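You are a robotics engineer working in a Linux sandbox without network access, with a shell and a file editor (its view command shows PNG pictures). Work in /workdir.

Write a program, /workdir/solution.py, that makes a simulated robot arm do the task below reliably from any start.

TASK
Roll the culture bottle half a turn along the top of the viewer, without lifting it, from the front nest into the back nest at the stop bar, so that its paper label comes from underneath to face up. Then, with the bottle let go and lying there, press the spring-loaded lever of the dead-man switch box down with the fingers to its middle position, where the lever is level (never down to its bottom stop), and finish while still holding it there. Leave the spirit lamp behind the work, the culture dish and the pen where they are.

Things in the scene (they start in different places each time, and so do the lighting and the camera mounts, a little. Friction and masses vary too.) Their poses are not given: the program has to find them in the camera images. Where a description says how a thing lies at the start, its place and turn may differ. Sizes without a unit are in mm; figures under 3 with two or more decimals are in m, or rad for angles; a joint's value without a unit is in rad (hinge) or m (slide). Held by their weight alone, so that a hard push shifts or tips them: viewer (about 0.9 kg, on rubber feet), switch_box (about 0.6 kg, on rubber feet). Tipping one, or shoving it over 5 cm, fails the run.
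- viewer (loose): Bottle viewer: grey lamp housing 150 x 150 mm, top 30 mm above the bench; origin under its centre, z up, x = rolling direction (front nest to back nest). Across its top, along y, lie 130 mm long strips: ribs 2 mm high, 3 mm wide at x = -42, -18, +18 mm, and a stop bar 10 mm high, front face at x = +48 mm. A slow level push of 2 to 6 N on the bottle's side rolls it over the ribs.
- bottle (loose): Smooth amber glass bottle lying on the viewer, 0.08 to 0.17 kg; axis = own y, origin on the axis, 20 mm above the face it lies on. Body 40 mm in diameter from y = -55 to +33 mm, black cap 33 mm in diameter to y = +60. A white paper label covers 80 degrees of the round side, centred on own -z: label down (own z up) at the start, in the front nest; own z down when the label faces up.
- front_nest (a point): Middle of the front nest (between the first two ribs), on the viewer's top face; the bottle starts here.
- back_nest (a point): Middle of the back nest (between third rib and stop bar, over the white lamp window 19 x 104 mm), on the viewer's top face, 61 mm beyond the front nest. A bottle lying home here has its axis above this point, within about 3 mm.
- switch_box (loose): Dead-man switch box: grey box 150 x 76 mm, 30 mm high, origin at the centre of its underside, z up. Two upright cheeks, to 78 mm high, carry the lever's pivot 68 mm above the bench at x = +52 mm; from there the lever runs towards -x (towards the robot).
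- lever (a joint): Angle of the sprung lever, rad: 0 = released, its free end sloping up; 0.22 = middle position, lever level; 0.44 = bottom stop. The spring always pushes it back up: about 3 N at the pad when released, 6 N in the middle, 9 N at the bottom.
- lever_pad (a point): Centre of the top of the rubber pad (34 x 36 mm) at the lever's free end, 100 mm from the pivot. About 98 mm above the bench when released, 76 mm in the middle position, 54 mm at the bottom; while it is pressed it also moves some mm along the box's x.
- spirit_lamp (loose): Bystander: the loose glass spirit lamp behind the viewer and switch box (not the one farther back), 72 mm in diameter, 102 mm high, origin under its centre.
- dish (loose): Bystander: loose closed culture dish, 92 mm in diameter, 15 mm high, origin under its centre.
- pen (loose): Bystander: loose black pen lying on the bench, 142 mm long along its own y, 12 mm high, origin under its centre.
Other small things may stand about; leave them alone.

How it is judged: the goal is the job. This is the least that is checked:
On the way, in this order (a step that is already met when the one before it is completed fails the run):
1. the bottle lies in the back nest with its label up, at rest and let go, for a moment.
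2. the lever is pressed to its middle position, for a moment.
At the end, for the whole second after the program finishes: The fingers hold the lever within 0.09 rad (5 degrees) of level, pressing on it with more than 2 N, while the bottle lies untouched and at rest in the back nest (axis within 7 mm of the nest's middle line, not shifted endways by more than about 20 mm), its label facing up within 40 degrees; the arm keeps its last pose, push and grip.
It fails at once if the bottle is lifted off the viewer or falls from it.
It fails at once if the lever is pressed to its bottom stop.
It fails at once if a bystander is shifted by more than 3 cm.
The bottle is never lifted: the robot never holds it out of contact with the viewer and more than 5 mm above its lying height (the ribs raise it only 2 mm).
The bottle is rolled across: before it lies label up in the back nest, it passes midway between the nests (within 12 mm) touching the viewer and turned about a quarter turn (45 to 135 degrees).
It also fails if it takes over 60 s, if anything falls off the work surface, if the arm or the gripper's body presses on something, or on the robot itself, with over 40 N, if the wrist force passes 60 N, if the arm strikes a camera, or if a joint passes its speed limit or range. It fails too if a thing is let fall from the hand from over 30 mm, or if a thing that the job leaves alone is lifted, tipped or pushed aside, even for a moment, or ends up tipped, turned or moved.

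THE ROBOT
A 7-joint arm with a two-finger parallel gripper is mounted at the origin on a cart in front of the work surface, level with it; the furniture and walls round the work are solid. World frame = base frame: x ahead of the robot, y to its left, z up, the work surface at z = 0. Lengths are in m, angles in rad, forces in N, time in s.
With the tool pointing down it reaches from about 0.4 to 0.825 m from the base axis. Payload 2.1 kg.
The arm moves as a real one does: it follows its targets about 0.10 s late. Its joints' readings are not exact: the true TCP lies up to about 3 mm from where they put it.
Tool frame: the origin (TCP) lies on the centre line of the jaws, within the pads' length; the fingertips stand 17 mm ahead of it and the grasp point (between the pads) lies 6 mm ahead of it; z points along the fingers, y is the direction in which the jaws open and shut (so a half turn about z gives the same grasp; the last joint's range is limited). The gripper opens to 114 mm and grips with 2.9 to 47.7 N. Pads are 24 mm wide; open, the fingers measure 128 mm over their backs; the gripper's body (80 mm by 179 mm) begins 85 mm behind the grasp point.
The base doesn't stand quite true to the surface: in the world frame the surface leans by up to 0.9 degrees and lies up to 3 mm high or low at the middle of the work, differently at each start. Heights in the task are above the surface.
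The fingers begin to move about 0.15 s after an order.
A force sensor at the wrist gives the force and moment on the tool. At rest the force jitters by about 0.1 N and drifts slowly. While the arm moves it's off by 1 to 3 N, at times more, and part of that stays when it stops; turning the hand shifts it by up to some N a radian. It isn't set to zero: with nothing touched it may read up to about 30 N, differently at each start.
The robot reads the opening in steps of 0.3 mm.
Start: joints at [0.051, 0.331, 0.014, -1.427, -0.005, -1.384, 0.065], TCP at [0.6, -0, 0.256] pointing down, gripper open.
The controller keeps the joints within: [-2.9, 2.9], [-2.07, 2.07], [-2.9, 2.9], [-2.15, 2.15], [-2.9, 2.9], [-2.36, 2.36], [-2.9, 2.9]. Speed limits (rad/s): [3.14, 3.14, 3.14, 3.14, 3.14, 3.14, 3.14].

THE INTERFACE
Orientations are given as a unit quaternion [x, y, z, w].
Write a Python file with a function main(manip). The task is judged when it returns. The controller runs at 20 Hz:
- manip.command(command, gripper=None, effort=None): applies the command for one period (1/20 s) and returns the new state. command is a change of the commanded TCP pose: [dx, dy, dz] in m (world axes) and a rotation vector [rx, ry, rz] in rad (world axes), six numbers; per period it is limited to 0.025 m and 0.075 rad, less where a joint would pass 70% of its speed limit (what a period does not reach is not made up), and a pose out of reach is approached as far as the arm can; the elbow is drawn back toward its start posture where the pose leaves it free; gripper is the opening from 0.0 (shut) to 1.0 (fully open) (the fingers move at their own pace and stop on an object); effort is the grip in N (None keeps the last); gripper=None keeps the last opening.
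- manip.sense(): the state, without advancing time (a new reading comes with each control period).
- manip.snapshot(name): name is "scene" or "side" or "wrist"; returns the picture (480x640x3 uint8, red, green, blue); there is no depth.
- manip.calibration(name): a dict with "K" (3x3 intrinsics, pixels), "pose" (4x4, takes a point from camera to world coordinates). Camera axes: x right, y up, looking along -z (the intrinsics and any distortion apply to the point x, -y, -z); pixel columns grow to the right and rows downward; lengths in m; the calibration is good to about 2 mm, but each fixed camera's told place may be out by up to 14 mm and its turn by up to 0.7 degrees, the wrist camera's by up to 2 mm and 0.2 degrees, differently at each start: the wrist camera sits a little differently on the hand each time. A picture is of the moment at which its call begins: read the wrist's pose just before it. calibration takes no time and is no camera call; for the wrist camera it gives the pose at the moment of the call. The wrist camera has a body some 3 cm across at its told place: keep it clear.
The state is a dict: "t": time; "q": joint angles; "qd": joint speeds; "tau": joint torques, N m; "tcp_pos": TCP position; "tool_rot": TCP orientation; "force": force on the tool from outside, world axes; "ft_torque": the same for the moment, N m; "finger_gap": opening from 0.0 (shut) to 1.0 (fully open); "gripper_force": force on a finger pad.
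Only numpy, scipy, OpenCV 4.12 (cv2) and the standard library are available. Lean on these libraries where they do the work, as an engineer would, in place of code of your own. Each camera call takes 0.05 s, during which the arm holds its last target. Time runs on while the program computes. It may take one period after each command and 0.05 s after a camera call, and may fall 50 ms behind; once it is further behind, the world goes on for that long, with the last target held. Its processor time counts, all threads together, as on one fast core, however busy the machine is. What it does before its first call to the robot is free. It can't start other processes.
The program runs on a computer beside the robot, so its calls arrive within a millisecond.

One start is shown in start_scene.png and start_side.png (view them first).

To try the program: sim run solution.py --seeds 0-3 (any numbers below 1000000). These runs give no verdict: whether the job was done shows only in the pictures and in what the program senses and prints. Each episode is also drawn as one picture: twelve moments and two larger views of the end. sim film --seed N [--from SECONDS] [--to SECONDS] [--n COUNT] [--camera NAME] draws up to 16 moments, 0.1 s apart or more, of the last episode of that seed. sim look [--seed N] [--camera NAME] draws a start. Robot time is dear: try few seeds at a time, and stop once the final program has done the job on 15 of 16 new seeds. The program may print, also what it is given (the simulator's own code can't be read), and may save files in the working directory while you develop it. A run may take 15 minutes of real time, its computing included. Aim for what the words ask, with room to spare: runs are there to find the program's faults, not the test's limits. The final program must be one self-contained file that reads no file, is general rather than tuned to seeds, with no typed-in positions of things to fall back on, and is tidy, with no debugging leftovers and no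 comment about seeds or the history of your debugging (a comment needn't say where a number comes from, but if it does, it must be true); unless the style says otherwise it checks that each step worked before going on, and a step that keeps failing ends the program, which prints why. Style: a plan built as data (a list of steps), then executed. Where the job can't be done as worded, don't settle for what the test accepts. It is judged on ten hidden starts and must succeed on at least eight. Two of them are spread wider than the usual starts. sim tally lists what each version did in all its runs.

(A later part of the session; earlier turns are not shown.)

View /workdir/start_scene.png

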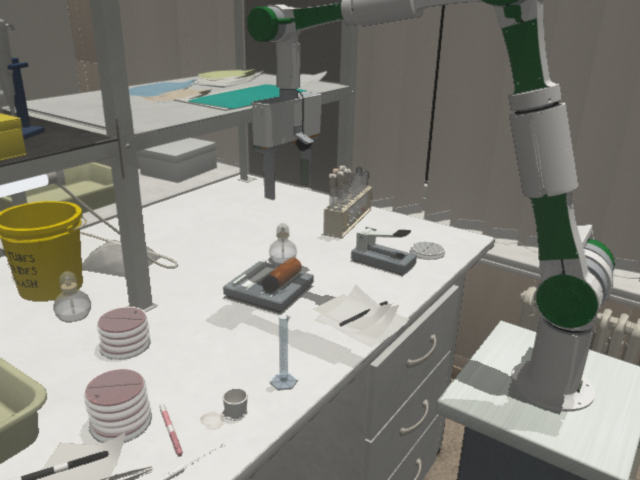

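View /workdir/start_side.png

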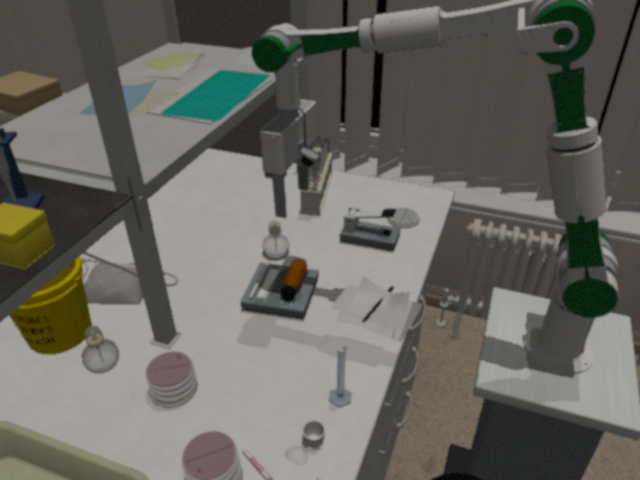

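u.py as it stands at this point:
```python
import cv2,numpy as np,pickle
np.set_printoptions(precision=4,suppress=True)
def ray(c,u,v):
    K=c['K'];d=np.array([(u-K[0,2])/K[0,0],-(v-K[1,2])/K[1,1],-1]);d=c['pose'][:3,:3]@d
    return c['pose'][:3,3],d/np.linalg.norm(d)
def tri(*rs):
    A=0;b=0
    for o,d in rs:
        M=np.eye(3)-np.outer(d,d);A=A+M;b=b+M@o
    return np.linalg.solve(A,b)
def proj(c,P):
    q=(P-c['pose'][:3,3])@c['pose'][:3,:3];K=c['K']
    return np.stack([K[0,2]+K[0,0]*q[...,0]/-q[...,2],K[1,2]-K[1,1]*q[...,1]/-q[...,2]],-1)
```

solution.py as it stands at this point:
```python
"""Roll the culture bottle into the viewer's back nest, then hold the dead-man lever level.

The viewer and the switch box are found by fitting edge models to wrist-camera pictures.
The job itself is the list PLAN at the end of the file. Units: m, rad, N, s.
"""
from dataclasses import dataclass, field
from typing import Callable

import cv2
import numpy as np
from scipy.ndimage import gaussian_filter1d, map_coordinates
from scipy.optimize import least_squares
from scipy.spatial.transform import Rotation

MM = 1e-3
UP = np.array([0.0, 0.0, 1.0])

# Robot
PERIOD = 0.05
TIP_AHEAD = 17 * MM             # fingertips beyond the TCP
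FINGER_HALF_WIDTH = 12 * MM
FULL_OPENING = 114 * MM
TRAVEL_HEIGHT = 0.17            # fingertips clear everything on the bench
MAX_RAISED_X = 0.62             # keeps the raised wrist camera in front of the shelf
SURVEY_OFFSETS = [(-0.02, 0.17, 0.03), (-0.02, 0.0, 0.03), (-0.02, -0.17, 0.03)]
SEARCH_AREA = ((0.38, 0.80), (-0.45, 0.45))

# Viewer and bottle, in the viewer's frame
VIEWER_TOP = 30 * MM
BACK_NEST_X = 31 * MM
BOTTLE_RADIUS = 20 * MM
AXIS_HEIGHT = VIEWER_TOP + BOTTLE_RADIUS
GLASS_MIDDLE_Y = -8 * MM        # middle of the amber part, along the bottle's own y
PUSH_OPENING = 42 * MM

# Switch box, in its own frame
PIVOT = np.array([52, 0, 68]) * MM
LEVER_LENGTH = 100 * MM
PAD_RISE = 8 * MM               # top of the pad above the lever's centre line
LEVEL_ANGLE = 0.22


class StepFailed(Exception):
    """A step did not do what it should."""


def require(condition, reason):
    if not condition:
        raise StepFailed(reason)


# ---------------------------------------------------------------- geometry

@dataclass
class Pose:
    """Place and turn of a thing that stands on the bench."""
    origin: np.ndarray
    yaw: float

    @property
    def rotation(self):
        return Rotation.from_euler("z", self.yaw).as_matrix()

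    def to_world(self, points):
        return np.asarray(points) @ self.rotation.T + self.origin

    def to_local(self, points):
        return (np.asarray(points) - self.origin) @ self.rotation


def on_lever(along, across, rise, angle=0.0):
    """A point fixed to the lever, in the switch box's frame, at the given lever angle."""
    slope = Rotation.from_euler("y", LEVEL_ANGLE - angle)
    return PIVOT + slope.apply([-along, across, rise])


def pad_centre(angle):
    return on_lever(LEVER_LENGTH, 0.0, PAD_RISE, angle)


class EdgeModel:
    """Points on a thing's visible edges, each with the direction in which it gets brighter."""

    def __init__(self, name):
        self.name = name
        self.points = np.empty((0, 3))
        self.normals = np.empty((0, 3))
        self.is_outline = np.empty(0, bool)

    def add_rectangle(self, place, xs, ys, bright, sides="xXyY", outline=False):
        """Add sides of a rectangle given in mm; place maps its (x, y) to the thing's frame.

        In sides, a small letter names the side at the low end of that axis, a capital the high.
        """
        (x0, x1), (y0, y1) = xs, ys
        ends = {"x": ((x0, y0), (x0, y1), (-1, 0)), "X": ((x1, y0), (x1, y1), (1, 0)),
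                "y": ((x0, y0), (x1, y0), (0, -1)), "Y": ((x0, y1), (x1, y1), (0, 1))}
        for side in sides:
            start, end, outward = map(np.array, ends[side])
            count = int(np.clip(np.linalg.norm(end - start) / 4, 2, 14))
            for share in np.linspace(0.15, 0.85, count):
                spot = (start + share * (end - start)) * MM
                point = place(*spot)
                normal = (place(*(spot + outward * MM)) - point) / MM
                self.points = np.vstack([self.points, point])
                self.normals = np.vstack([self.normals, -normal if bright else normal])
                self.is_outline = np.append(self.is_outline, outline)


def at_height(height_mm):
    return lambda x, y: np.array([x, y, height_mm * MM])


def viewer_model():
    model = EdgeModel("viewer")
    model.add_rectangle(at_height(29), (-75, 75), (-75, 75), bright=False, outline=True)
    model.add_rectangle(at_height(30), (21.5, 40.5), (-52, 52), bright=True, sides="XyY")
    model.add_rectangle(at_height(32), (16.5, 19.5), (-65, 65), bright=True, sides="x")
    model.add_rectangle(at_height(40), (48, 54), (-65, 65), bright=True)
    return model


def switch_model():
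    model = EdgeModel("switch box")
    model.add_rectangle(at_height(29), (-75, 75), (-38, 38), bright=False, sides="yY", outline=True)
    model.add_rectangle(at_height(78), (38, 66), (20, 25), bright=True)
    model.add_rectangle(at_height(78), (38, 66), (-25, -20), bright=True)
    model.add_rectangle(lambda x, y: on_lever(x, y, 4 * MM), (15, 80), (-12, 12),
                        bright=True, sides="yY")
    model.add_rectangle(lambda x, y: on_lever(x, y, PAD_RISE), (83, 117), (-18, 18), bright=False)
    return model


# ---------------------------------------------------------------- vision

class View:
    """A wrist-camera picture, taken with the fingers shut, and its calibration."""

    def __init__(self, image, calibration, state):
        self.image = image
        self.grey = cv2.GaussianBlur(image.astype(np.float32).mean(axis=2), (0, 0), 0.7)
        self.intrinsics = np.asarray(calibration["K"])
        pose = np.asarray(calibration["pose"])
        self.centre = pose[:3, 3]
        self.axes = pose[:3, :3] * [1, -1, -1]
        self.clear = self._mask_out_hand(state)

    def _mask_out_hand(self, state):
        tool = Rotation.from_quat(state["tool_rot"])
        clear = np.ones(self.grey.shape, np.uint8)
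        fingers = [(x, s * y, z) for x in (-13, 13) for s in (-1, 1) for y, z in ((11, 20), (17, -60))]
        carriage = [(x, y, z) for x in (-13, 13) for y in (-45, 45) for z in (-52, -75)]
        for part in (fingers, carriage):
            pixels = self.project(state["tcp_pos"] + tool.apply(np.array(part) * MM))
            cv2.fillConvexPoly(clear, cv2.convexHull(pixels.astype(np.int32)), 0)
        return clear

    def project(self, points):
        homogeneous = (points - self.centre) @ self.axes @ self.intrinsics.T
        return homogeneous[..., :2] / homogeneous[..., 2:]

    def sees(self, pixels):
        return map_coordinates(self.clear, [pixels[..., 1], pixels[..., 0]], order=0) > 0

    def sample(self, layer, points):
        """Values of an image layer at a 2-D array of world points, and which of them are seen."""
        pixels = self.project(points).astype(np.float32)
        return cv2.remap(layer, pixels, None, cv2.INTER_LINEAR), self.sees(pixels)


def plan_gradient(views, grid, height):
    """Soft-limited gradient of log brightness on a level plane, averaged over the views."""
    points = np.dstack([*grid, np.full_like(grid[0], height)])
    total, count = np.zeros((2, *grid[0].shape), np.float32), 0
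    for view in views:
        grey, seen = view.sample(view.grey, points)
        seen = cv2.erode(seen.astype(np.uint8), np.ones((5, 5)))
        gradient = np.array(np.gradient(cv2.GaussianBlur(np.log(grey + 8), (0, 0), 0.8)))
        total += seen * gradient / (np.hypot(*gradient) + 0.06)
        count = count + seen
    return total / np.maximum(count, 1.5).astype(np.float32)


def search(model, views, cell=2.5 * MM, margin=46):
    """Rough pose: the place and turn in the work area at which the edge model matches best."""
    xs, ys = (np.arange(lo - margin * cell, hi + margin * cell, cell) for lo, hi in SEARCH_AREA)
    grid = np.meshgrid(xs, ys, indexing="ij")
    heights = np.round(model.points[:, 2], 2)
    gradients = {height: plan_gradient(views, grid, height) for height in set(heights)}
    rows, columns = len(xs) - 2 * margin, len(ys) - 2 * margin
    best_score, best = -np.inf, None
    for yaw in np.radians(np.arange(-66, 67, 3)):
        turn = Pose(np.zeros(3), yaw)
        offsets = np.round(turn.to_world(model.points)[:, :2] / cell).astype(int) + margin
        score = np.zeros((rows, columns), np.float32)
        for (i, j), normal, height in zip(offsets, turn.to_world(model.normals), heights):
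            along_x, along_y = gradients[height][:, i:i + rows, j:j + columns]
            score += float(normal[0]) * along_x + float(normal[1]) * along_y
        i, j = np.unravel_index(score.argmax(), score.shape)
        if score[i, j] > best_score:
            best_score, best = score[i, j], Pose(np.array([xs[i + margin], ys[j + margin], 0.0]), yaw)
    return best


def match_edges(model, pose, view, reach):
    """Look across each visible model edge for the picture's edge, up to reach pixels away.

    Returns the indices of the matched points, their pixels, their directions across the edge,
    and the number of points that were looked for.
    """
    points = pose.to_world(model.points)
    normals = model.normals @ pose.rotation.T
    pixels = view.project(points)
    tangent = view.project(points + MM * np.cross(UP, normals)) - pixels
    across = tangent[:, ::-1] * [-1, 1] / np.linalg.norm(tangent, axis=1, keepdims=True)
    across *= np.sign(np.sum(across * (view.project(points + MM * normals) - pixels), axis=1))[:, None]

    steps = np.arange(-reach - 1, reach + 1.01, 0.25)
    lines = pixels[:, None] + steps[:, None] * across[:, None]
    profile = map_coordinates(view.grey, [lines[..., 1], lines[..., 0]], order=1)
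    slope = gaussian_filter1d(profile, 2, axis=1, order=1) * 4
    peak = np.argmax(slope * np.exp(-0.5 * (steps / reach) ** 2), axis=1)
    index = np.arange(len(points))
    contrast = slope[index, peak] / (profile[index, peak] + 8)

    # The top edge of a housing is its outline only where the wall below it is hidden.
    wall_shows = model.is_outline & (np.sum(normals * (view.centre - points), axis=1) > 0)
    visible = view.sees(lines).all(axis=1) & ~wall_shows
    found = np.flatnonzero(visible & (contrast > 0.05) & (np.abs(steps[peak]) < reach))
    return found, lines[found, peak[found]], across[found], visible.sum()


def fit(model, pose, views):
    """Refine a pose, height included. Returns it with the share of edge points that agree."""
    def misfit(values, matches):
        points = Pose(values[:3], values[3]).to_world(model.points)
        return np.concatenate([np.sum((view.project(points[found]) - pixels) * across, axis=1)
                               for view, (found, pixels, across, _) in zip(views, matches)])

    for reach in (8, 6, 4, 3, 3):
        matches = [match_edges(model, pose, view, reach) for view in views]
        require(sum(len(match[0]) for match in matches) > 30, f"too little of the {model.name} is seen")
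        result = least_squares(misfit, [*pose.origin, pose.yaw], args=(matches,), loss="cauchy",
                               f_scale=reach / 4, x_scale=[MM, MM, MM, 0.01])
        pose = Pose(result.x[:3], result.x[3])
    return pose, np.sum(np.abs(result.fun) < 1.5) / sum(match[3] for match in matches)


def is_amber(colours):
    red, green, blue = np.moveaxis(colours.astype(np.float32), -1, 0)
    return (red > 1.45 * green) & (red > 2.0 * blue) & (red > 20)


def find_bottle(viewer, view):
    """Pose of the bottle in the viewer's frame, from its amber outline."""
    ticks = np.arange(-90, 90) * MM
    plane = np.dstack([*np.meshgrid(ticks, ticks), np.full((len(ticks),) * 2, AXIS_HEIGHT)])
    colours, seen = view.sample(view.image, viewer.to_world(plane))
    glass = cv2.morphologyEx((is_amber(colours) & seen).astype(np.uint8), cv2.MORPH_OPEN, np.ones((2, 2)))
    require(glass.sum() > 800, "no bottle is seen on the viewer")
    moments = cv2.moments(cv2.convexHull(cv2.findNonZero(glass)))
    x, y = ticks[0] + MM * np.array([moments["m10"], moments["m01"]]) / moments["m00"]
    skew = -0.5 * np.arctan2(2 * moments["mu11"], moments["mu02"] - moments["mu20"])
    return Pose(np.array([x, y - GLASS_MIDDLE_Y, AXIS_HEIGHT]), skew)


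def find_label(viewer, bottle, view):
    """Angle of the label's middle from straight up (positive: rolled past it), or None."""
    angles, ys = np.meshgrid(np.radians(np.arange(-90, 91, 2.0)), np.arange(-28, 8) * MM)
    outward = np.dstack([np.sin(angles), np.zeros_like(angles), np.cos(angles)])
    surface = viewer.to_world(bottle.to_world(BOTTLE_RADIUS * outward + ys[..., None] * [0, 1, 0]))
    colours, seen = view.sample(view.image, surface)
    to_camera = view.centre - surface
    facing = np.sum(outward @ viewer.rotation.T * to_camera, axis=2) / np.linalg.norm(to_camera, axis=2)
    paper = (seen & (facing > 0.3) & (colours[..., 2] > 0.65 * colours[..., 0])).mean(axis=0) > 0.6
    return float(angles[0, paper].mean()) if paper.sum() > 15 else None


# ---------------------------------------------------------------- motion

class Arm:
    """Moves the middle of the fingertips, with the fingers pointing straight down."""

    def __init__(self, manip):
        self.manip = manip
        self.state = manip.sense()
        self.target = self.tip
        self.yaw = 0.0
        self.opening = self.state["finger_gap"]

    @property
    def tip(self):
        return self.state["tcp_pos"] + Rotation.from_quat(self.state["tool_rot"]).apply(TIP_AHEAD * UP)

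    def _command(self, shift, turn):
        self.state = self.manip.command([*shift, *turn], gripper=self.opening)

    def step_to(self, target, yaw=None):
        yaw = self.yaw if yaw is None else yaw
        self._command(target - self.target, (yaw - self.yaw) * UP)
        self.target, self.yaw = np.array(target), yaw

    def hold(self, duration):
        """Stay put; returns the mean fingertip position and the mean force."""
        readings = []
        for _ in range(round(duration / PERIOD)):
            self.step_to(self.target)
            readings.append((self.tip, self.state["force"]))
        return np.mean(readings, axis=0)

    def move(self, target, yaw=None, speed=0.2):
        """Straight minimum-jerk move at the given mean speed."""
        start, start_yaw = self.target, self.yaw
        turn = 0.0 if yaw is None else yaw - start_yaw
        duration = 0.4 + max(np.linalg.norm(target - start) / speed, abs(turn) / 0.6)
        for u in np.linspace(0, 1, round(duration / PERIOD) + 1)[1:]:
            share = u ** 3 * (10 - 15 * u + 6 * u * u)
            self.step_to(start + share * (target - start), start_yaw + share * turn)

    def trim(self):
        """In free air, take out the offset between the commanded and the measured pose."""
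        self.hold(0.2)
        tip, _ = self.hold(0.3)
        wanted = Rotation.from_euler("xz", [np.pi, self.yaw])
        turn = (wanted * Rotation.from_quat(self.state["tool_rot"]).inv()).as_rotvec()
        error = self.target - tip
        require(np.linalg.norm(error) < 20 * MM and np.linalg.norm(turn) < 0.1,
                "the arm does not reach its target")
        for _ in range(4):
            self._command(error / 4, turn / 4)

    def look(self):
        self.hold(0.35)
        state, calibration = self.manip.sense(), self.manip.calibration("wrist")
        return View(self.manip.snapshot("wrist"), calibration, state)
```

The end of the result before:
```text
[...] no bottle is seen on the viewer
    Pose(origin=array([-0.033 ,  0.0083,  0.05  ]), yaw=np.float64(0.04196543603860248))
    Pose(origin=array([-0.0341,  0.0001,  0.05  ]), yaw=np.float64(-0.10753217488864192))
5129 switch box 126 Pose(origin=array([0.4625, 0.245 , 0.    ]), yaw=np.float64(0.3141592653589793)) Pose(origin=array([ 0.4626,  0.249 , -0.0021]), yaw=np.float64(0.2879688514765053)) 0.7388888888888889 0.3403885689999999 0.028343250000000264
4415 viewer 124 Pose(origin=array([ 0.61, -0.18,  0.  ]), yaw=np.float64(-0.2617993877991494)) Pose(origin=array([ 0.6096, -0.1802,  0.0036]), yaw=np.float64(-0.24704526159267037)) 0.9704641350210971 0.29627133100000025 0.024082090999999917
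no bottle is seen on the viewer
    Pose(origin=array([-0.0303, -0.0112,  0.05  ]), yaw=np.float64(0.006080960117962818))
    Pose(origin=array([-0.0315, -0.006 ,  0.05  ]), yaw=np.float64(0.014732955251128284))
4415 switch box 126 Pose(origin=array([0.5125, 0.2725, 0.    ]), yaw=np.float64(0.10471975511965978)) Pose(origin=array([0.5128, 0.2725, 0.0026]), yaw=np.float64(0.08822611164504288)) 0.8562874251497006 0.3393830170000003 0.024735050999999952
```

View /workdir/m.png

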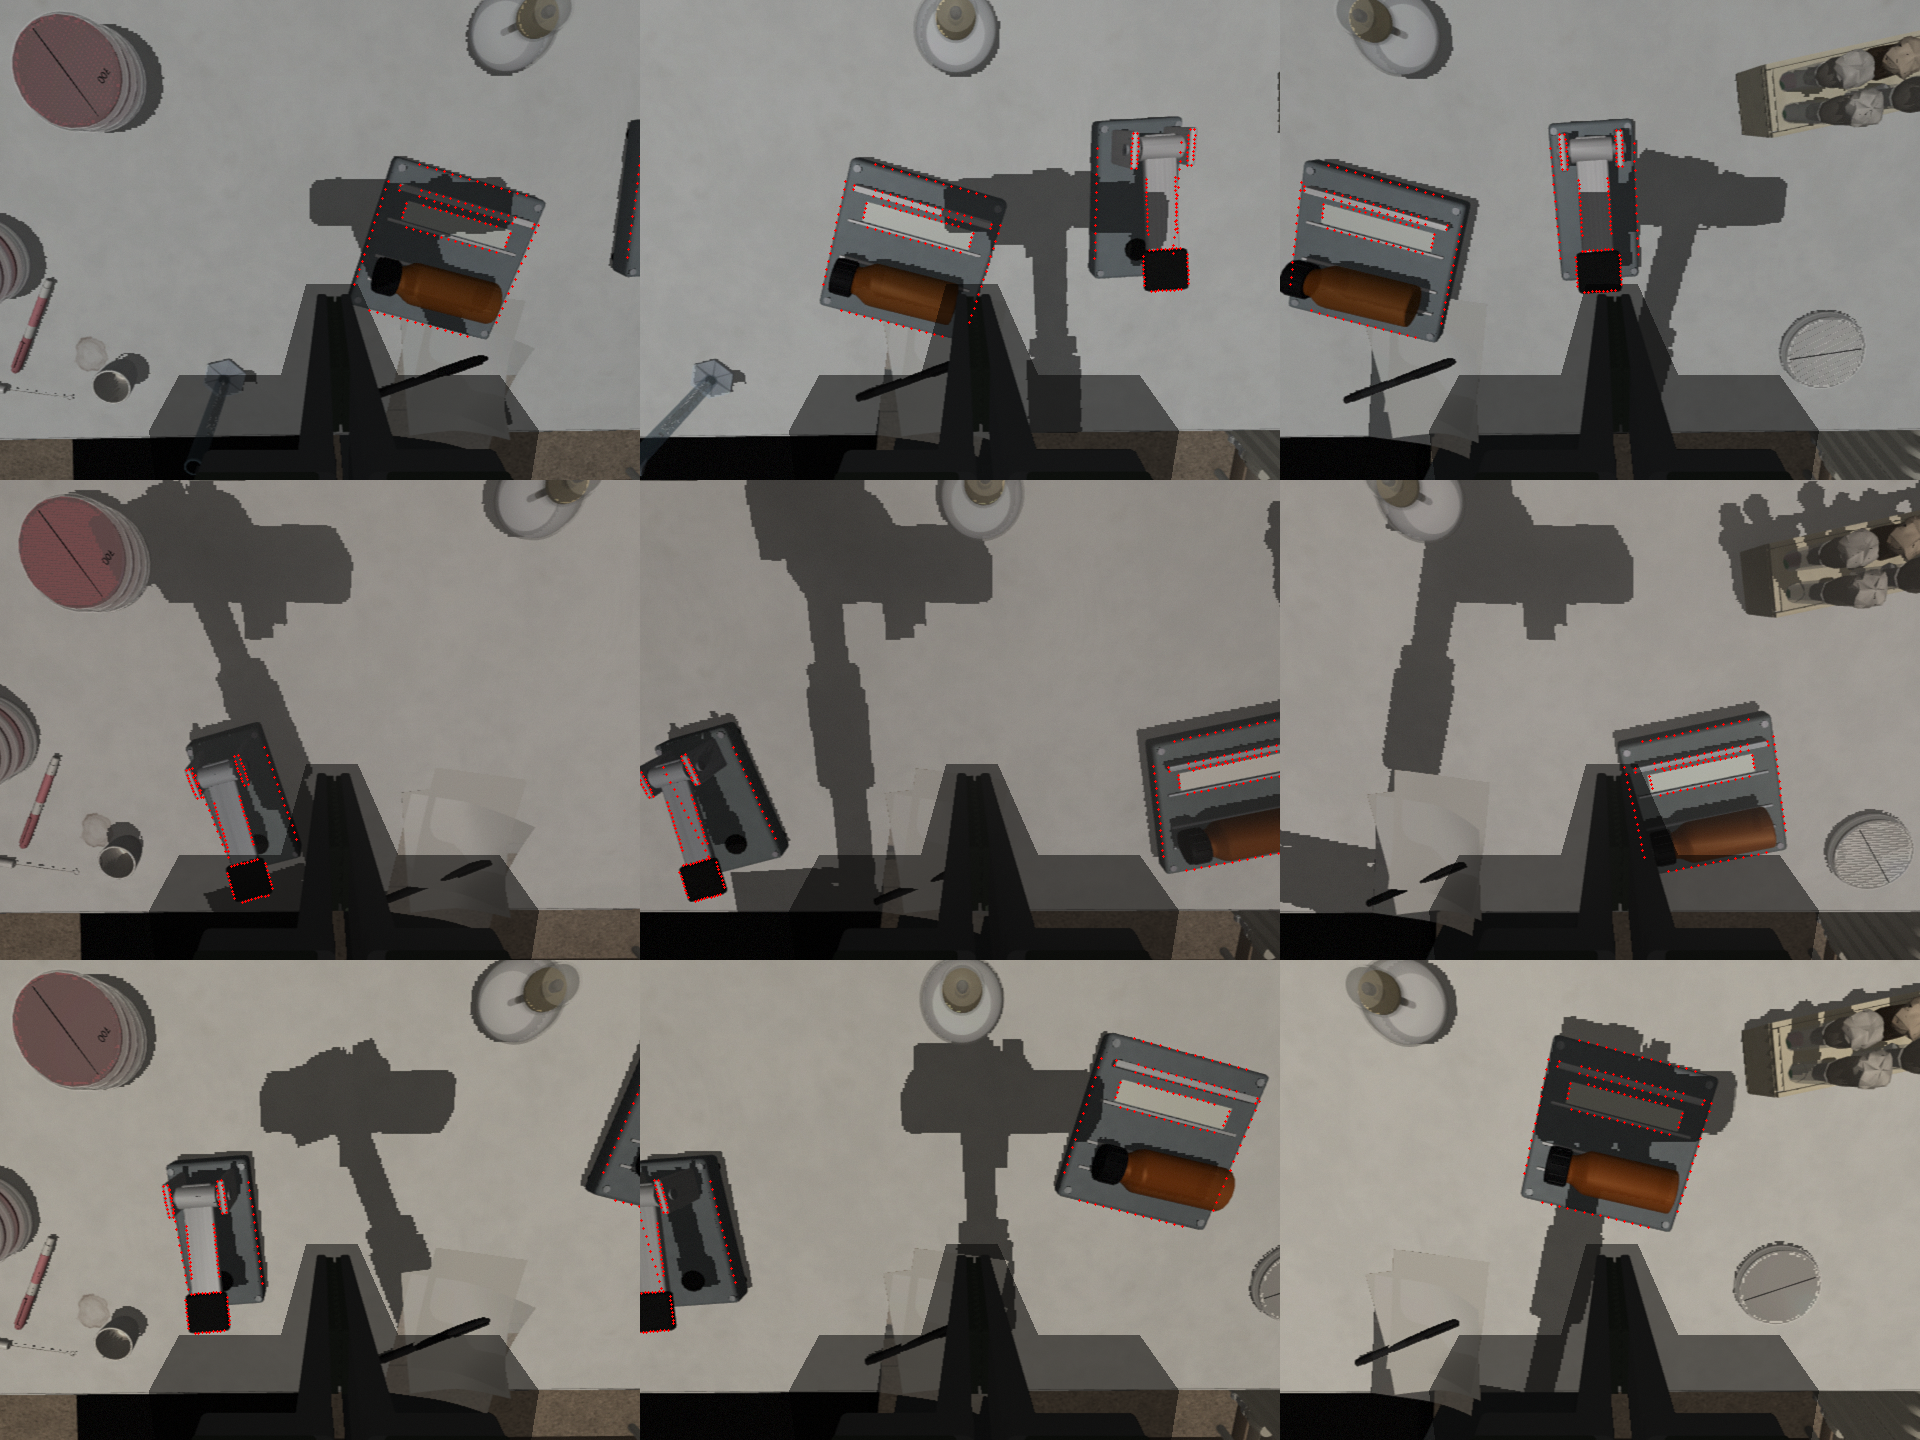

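```bash
cd /workdir; python3 - <<'E'
s=open('solution.py').read()
s=s.replace("((11, 20), (17, -60))","((10, 20), (15, -75))").replace("for y in (-45, 45) for z in (-52, -75)","for y in (-45, 45) for z in (-72, -95)")
s=s.replace("[(-0.02, 0.17, 0.03), (-0.02, 0.0, 0.03), (-0.02, -0.17, 0.03)]","[(-0.04, 0.17, 0.03), (-0.04, 0.0, 0.03), (-0.04, -0.17, 0.03)]")
s+='''
    def feel_down(self, depth, threshold, speed=8 * MM):
        """Go down until something pushes back; returns the fingertips' height at that moment."""
        _, unloaded = self.hold(0.3)
        for _ in range(round(depth / speed / PERIOD)):
            self.step_to(self.target - speed * PERIOD * UP)
            if self.state["force"][2] - unloaded[2] > threshold:
                return self.tip[2]
        return None

    def rise(self):
        """Go straight up to travel height, drawing back from the shelf where needed."""
        if self.target[0] > MAX_RAISED_X:
            self.move(np.array([*self.target[:2], max(self.target[2], 0.11)]))
        self.move(np.array([min(self.target[0], MAX_RAISED_X), self.target[1], TRAVEL_HEIGHT]))

    def travel(self, target, yaw):
        """Go over the target at travel height, then down to it."""
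        self.move(np.array([min(target[0], MAX_RAISED_X), target[1], TRAVEL_HEIGHT]), yaw)
        if target[0] > MAX_RAISED_X:
            self.move(np.array([*target[:2], max(target[2], 0.11)]))
        self.move(target, speed=0.12)


# ---------------------------------------------------------------- steps

@dataclass
class Job:
    """The arm and what has been learnt about the scene."""
    arm: Arm
    models: dict
    home: np.ndarray
    poses: dict = field(default_factory=dict)
    bottle: Pose = None


def look_from(arm, thing, x, y):
    """Take a picture with the fingertips above (x, y) in the thing's frame."""
    spot = thing.to_world([x, y, 0.0])
    arm.opening = 0.0
    arm.move(np.array([min(spot[0], MAX_RAISED_X), spot[1], TRAVEL_HEIGHT]), thing.yaw)
    return arm.look()


def survey(job):
    arm, views = job.arm, []
    arm.opening = 0.0
    for offset in SURVEY_OFFSETS:
        arm.move(job.home + offset, 0.0, speed=0.25)
        views.append(arm.look())
    for name, model in job.models.items():
        job.poses[name], agreement = fit(model, search(model, views), views)
        print(name, job.poses[name], agreement)
        require(agreement > 0.5, f"the {model.name} is not found")


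def measure(job, name):
    """Refine a thing's pose from close by."""
    model, rough = job.models[name], job.poses[name]
    views = [look_from(job.arm, rough, -75 * MM, y) for y in (-50 * MM, 50 * MM, 0.0)]
    pose, agreement = fit(model, rough, views)
    print(name, pose, agreement)
    require(agreement > 0.55, f"the {model.name} does not match its model")
    job.poses[name] = pose
    if name == "viewer":
        job.bottle = find_bottle(pose, views[-1])
        print(job.bottle)


def roll(job):
    arm, viewer = job.arm, job.poses["viewer"]
    y = job.bottle.origin[1] - 10 * MM

    def behind(axis_x, height):
        return viewer.to_world([axis_x - BOTTLE_RADIUS - FINGER_HALF_WIDTH, y, VIEWER_TOP + height])

    start = job.bottle.origin[0] - 8 * MM
    arm.opening = PUSH_OPENING / FULL_OPENING
    arm.travel(behind(start, 50 * MM), viewer.yaw)
    arm.trim()
    arm.move(behind(start, 8 * MM), speed=0.06)
    top = arm.feel_down(16 * MM, 2.0)
    require(top is not None, "no top")
    print("top", top - viewer.origin[2] - VIEWER_TOP, arm.target - arm.tip)
    viewer.origin[2] = top - VIEWER_TOP
    arm.move(behind(start, 5 * MM))
    xs = np.array([-38, -28, -16, -11, 4, 8, 20, 27]) * MM
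    hs = np.array([5, 5, 17, 17, 5, 5, 17, 17]) * MM
    for x in np.arange(start, xs[-1], 12 * MM * PERIOD):
        arm.step_to(behind(x, np.interp(x, xs, hs)))
    arm.hold(0.4)
    arm.move(behind(15 * MM, 20 * MM))
    arm.rise()


def check_bottle(job):
    viewer = job.poses["viewer"]
    view = look_from(job.arm, viewer, -40 * MM, 0)
    viewer, agreement = fit(job.models["viewer"], viewer, [view])
    print("viewer", viewer, agreement)
    viewer = job.poses["viewer"]
    job.bottle = find_bottle(viewer, view)
    label = find_label(viewer, job.bottle, view)
    print(job.bottle, "label", label and np.degrees(label))


def press(job):
    arm, box = job.arm, job.poses["switch"]
    arm.travel(box.to_world(pad_centre(0) + 15 * MM * UP), box.yaw)
    arm.trim()
    _, unloaded = arm.hold(0.3)
    top = arm.feel_down(25 * MM, 1.5, speed=12 * MM)
    print("pad", top - box.to_world(pad_centre(0))[2])
    arm.move(box.to_world(pad_centre(LEVEL_ANGLE)), speed=0.015)
    tip, force = arm.hold(0.5)
    print(tip - arm.target, force - unloaded)


def main(manip):
    arm = Arm(manip)
    job = Job(arm, {"viewer": viewer_model(), "switch": switch_model()}, arm.target)
    arm.trim()
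    survey(job)
    measure(job, "viewer")
    roll(job)
    check_bottle(job)
    measure(job, "switch")
    press(job)
'''
open('solution.py','w').write(s)
E
cat > wrap.txt <<'E'


_main = main
def main(manip):
    import pickle
    np.set_printoptions(precision=4, suppress=True)
    log, pics = [], []
    class M:
        sense = staticmethod(manip.sense); calibration = staticmethod(manip.calibration)
        def command(self, c, **k):
            s = manip.command(c, **k); log.append((c, s)); return s
        def snapshot(self, n):
            c = manip.calibration(n); s = manip.sense(); i = manip.snapshot(n); pics.append((n, c, i, s)); return i
    tag = int(abs(manip.sense()["force"][0]) * 1000)
    try: _main(M())
    finally:
        M().snapshot("wrist"); M().snapshot("scene")
        print("tag", tag); pickle.dump((log, pics), open(f"data/r{tag}.pkl", "wb"))
E
cat solution.py wrap.txt > dev.py; sim run dev.py --seeds 0
```

```text
seed 0: ran (35.56 s, 0.66 s of it while the program computed)
  peaks (forces smoothed over 0.04 s; joint_speed as a share of its limit): {'wrist_N': 6.74, 'joint_speed': 0.3}
  printed:
    viewer Pose(origin=array([0.5372, 0.0503, 0.0047]), yaw=np.float64(-0.2795351447151559)) 0.8681672025723473
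    switch Pose(origin=array([ 0.5882, -0.1638,  0.0015]), yaw=np.float64(0.062324891514799426)) 0.8361344537815126
    viewer Pose(origin=array([0.5378, 0.0515, 0.0036]), yaw=np.float64(-0.2826306767943411)) 0.9596774193548387
    Pose(origin=array([-0.0291,  0.0022,  0.05  ]), yaw=np.float64(0.01316096717071745))
    top 0.0015222881515859835 [ 0.0001 -0.     -0.0011]
    viewer Pose(origin=array([0.5374, 0.0513, 0.0038]), yaw=np.float64(-0.28277365631515344)) 0.7142857142857143
    Pose(origin=array([0.031 , 0.0027, 0.05  ]), yaw=np.float64(-0.000293802321680759)) label -14.045454545454549
    switch Pose(origin=array([ 0.5877, -0.1637,  0.0028]), yaw=np.float64(0.06539319265544132)) 0.9342857142857143
    pad 0.003197743571080519
    [-0.0004  0.      0.0004] [-2.921   0.9666  6.0969]
    tag 4180
seed 0 drawn, picture: /workdir/pics/film_5_0.png
1 run
```

View /workdir/pics/film_5_0.png

```bash
cd /workdir; python3 -c "import matplotlib" ; cat > show.py <<'E'
from u import *
import sys
log,pics=pickle.load(open(f'data/r{sys.argv[1]}.pkl','rb'))
f0=log[0][1]['force']
a,b,st=float(sys.argv[2]),float(sys.argv[3]),int(sys.argv[4])
for c,s in log[::st]:
    if a<=s['t']<=b: print(f"{s['t']:.2f}",np.round(s['tcp_pos']*1000,1),np.round(s['force']-f0,1),np.round(s['ft_torque']-log[0][1]['ft_torque'],2))
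cv2.imwrite('m2.png',np.vstack([np.hstack([pics[i][2][...,::-1] for i in j]) for j in[(5,6),(-3,-2)]]))
E
python3 show.py 4180 13 24 3; python3 show.py 4180 32 36 2
```

View /workdir/m2.png

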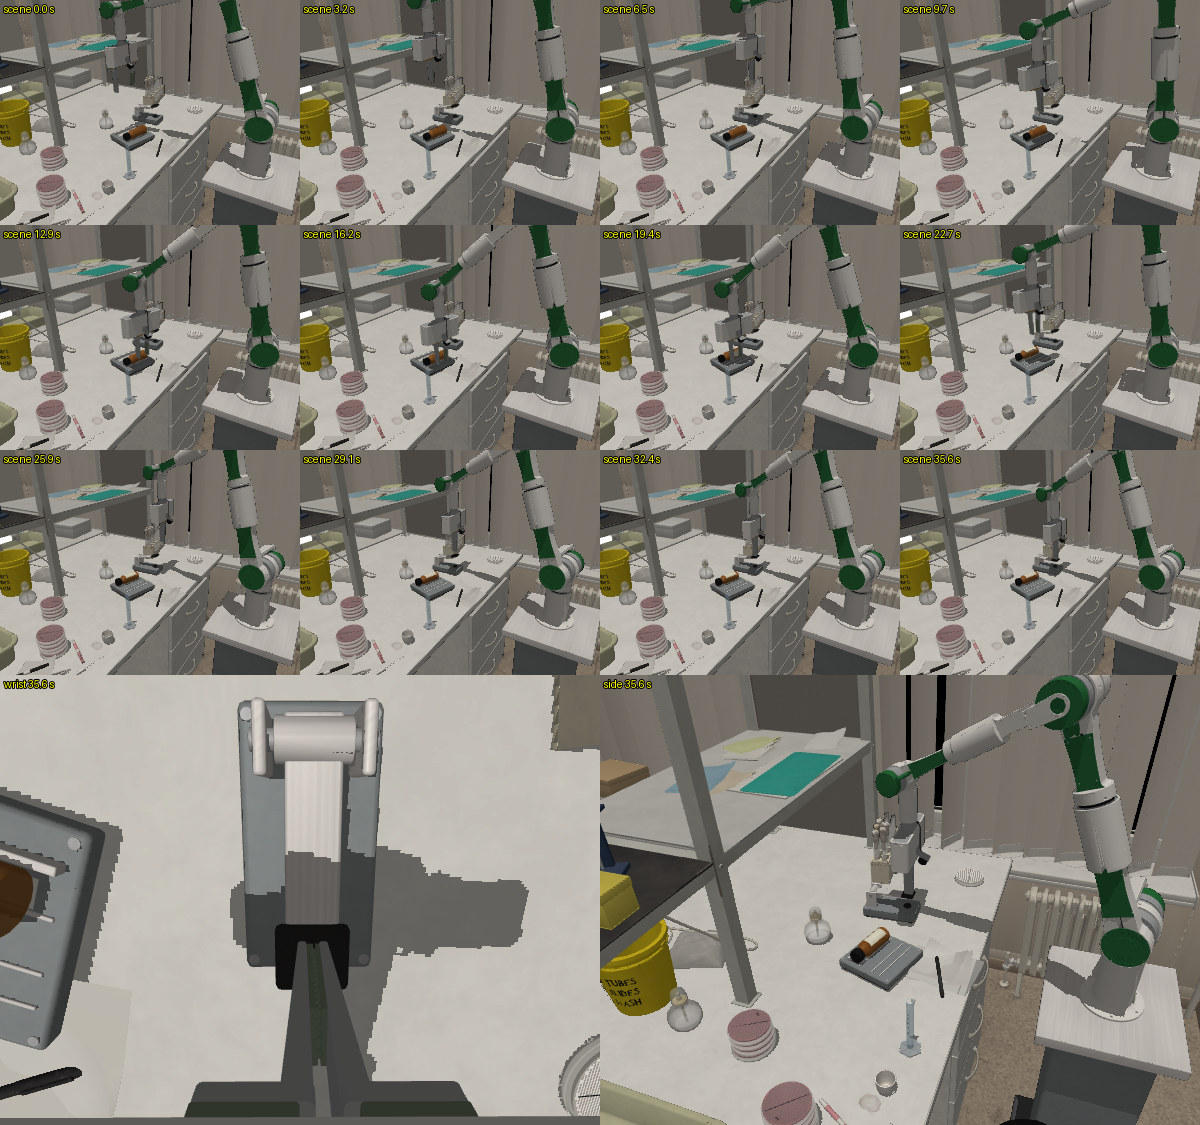

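```text
13.01 [469.1  63.1  85.6] [ 2.1 -1.6 -0. ] [ 0.   -0.04 -0.  ]
13.16 [469.   63.4  75. ] [ 2.2 -0.6  0.3] [ 0.01 -0.03  0.01]
13.31 [468.9  63.5  65.8] [ 1.9 -0.8 -0.7] [-0.   -0.03  0.01]
13.46 [468.9  63.6  60.2] [ 1.4 -0.1  0.2] [-0.   -0.02  0.01]
13.61 [469.   63.9  58.6] [ 1.7 -0.4 -0.3] [ 0.   -0.03 -0.  ]
13.76 [469.   64.3  58.5] [ 1.8 -0.6 -0.3] [-0.   -0.03  0.  ]
13.91 [469.   63.8  58.5] [ 1.6 -0.6  0.1] [ 0.   -0.02  0.  ]
14.06 [469.2  63.6  57.7] [1.6 0.1 0. ] [ 0.   -0.02  0.01]
14.21 [469.1  63.4  56.4] [ 1.8 -0.5  0.1] [-0.01 -0.02  0.01]
14.36 [469.   63.4  55.2] [ 1.6 -0.7 -0.3] [ 0.   -0.03  0.01]
14.51 [469.   63.3  54. ] [ 1.8 -0.5  0.3] [-0.01 -0.03  0.01]
14.66 [469.   63.3  52.8] [ 1.4 -0.8 -0.5] [-0.01 -0.03  0.  ]
14.81 [469.1  63.3  52.1] [ 1.7 -0.2  4.4] [ 0.11 -0.01  0.01]
14.96 [469.1  63.3  52.1] [ 1.4 -0.4  5.9] [ 0.17 -0.02 -0.  ]
15.11 [469.   63.3  52.2] [2.4 0.3 2.2] [ 0.14 -0.24 -0.  ]
15.26 [464.9  62.5  53.5] [ 1.5 -0.7 -0.5] [-0.   -0.04 -0.  ]
15.41 [467.5  63.   55.2] [ 1.6 -1.2  0.3] [-0.02 -0.02  0.01]
15.56 [471.   63.6  57. ] [ 1.6 -1.4 -0.4] [-0.01 -0.03  0.01]
15.71 [473.1  63.4  58.2] [ 2.4 -0.3  0.2] [ 0.01 -0.04  0.  ]
15.86 [474.7  62.3  57.9] [ 1.6 -0.4 -0.6] [ 0.   -0.01  0.01]
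16.01 [476.2  61.4  57.4] [ 1.3 -0.2  0.1] [ 0.01 -0.03  0.01]
16.16 [477.4  60.7  57.3] [ 1.4 -0.2 -0.5] [0.03 0.01 0.01]
16.31 [477.7  60.   58.8] [ 1.  -1.  -0.1] [0.03 0.06 0.02]
16.46 [479.4  59.7  60.4] [-0.5 -0.5  0.8] [0.09 0.36 0.05]
16.61 [481.   59.3  62.2] [-1.7  0.   1.4] [0.14 0.64 0.05]
16.76 [486.1  58.9  64.5] [ 1.4 -0.1 -0.2] [-0.01 -0.01  0.01]
16.91 [488.8  58.4  66.3] [ 2.4 -0.8 -0.5] [-0.01 -0.05  0.01]
17.06 [489.3  57.7  67.9] [ 1.8 -0.8  0.1] [ 0.01 -0.02  0.01]
17.21 [490.6  57.   69.1] [ 1.8 -0.6 -0.7] [-0.   -0.02  0.01]
17.36 [491.9  56.3  69.1] [ 1.4 -1.  -0.6] [-0.02 -0.03  0.  ]
17.51 [493.5  55.6  69.1] [ 1.5 -1.  -1. ] [-0.03 -0.02  0.  ]
17.66 [495.   55.1  68.3] [ 1.1 -0.2 -0.6] [-0.01 -0.01  0.01]
17.81 [496.7  54.8  66.8] [ 1.4 -0.5 -0.3] [ 0.01 -0.02  0.01]
17.96 [498.5  54.5  65.4] [1.4 0.  0.2] [ 0.   -0.03  0.01]
18.11 [500.3  54.1  63.9] [ 1.6 -0.4 -0.2] [-0.   -0.03  0.01]
18.26 [502.   53.7  62.5] [ 1.4 -0.8 -0.4] [-0.01 -0.01  0.01]
18.41 [503.7  53.2  61. ] [ 1.5 -0.8  0.1] [-0.01 -0.02  0.01]
18.56 [505.1  52.7  59.6] [ 0.9 -0.5  0.6] [ 0.01 -0.    0.01]
18.71 [506.9  52.2  58.1] [ 1.6 -0.2 -0.1] [-0.   -0.01  0.01]
18.86 [508.7  51.7  57.1] [ 1.6  0.  -0.4] [-0.   -0.01  0.01]
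19.01 [510.8  51.3  57. ] [ 1.4 -1.1 -0.7] [ 0.   -0.02  0.01]
19.16 [512.6  50.8  57.2] [ 1.2 -0.6 -0.1] [ 0.01 -0.02  0.01]
19.31 [513.7  50.4  58.8] [ 1.  -0.6 -0.7] [0.01 0.02 0.02]
19.46 [514.2  49.8  60.5] [ 0.3 -0.2 -0.2] [0.03 0.18 0.02]
19.61 [515.5  49.4  62.1] [-0.8  0.5  0.8] [0.1  0.53 0.01]
19.76 [518.9  48.9  64.1] [-0.1 -0.5  0.5] [0.05 0.22 0.  ]
19.91 [523.9  48.3  66.4] [ 1.5 -0.9 -0.3] [-0.   -0.02  0.01]
20.06 [524.3  47.7  68. ] [ 1.8 -0.5 -0.7] [ 0.01 -0.02  0.01]
20.21 [525.3  47.2  69.1] [ 1.4 -0.4 -0.2] [ 0.   -0.03  0.01]
20.36 [526.6  46.7  69. ] [ 1.3 -0.8 -0.6] [-0.01 -0.03  0.  ]
20.51 [528.1  46.2  69. ] [ 1.7 -0.7 -0.6] [-0.   -0.03  0.  ]
20.66 [529.8  45.7  69. ] [ 2.1 -0.7 -0.8] [ 0.01 -0.04  0.  ]
20.81 [530.1  45.6  69. ] [ 1.6 -0.5 -0.4] [ 0.   -0.03  0.01]
20.96 [530.2  45.6  69. ] [ 1.8 -0.5 -0.3] [ 0.01 -0.03  0.  ]
21.11 [530.2  45.6  69. ] [ 1.9 -0.6 -0.2] [ 0.   -0.03  0.01]
21.26 [528.8  45.6  69.4] [ 2.8 -0.7 -0.1] [ 0.01 -0.05  0.01]
21.41 [522.2  47.   71. ] [1.8 0.5 0. ] [-0.01 -0.03 -0.  ]
21.56 [518.8  49.2  72. ] [ 1.5 -0.5 -0.9] [-0.02 -0.03 -0.  ]
21.71 [517.5  49.3  75.6] [ 1.2 -1.  -1.5] [ 0.   -0.02  0.01]
21.86 [516.2  49.   94.3] [ 2.8 -1.2  0.6] [-0.02 -0.02  0.01]
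22.01 [518.3  49.2 125.3] [2.  0.8 0.1] [-0.   -0.03  0.  ]
22.16 [518.8  49.1 157.5] [ 0.5  0.2 -1.5] [-0.02 -0.02  0.  ]
22.31 [518.9  48.9 179.3] [2.2 0.  0.4] [-0.   -0.03 -0.  ]
22.46 [518.8  48.8 186.2] [ 1.7 -0.1 -0.3] [-0.   -0.03  0.01]
22.61 [518.5  49.3 187.7] [ 1.4 -0.7  0.2] [-0.   -0.08  0.01]
22.76 [509.6  54.4 188. ] [ 1.3 -0.5  0.7] [ 0.02 -0.03  0.01]
22.91 [499.7  62.9 187.7] [1.2 0.1 0.7] [ 0.03 -0.02  0.  ]
23.06 [499.   63.5 187.2] [ 1.2 -1.2  0.3] [-0.01 -0.03  0.  ]
23.21 [500.2  63.8 187.1] [ 1.3 -0.3 -0.4] [-0.01 -0.    0.01]
23.41 [499.8  63.6 187.1] [ 1.6 -0.4 -0.3] [ 0.01 -0.02  0.01]
23.56 [499.7  62.  187.2] [ 2.5 -0.  -0.3] [ 0.02 -0.04  0.  ]
23.71 [500.   52.5 187.1] [ 0.2 -0.5  0.5] [ 0.02 -0.03  0.  ]
23.86 [500.8  32.2 187.3] [2.4 0.9 0. ] [ 0.02 -0.01  0.01]
32.01 [ 543.5 -166.7  119.3] [-1.2  0.6  2.9] [ 0.03  0.05 -0.  ]
32.11 [ 543.3 -166.7  118.5] [-0.9  0.5  2.7] [ 0.02  0.05 -0.  ]
32.21 [ 543.  -166.7  117.5] [-0.9  0.2  2.9] [0.01 0.06 0.01]
32.31 [ 542.7 -166.7  116.2] [-0.5 -0.   2.4] [0.03 0.1  0.  ]
32.41 [ 542.3 -166.7  114.5] [-1.6  1.   3.4] [0.05 0.19 0.  ]
32.51 [ 541.9 -166.7  112.6] [-1.9  0.9  3.3] [ 0.07  0.29 -0.  ]
32.61 [ 541.5 -166.8  110.5] [-2.6 -0.   4.2] [ 0.09  0.38 -0.01]
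32.71 [ 541.1 -166.8  108.4] [-2.6  0.8  4.5] [0.15 0.47 0.01]
32.81 [ 540.7 -166.8  106.2] [-3.3  0.8  4.8] [ 0.17  0.56 -0.  ]
32.91 [ 540.4 -166.8  104. ] [-3.5  0.9  4.5] [0.18 0.63 0.  ]
33.01 [ 540.1 -166.8  102. ] [-4.1  1.   4.9] [ 0.22  0.68 -0.  ]
33.11 [ 539.9 -166.8  100.3] [-3.5  1.6  5.3] [ 0.24  0.69 -0.01]
33.21 [ 539.7 -166.8   98.8] [-3.   1.8  5.2] [ 0.24  0.68 -0.01]
33.31 [ 539.6 -166.8   97.7] [-3.4  1.7  5.2] [0.26 0.65 0.  ]
33.41 [ 539.5 -166.8   96.9] [-3.5  1.3  5.5] [ 0.24  0.66 -0.  ]
33.51 [ 539.5 -166.8   96.4] [-4.   1.6  5.9] [0.25 0.67 0.  ]
33.61 [ 539.4 -166.8   96.2] [-3.8  1.4  5.9] [ 0.25  0.67 -0.  ]
33.71 [ 539.4 -166.8   96.2] [-3.9  1.4  5.8] [0.25 0.66 0.  ]
33.81 [ 539.4 -166.8   96.1] [-3.8  1.5  5.8] [0.25 0.67 0.01]
33.91 [ 539.4 -166.8   96.1] [-3.8  1.3  5.8] [0.25 0.67 0.01]
34.01 [ 539.4 -166.8   96.1] [-3.8  1.2  5.8] [0.25 0.67 0.  ]
34.11 [ 539.4 -166.8   96.1] [-4.1  1.5  5.9] [0.24 0.66 0.  ]
Traceback (most recent call last):
  File "<string>", line 1, in <module>
    import matplotlib
ModuleNotFoundError: No module named 'matplotlib'
```

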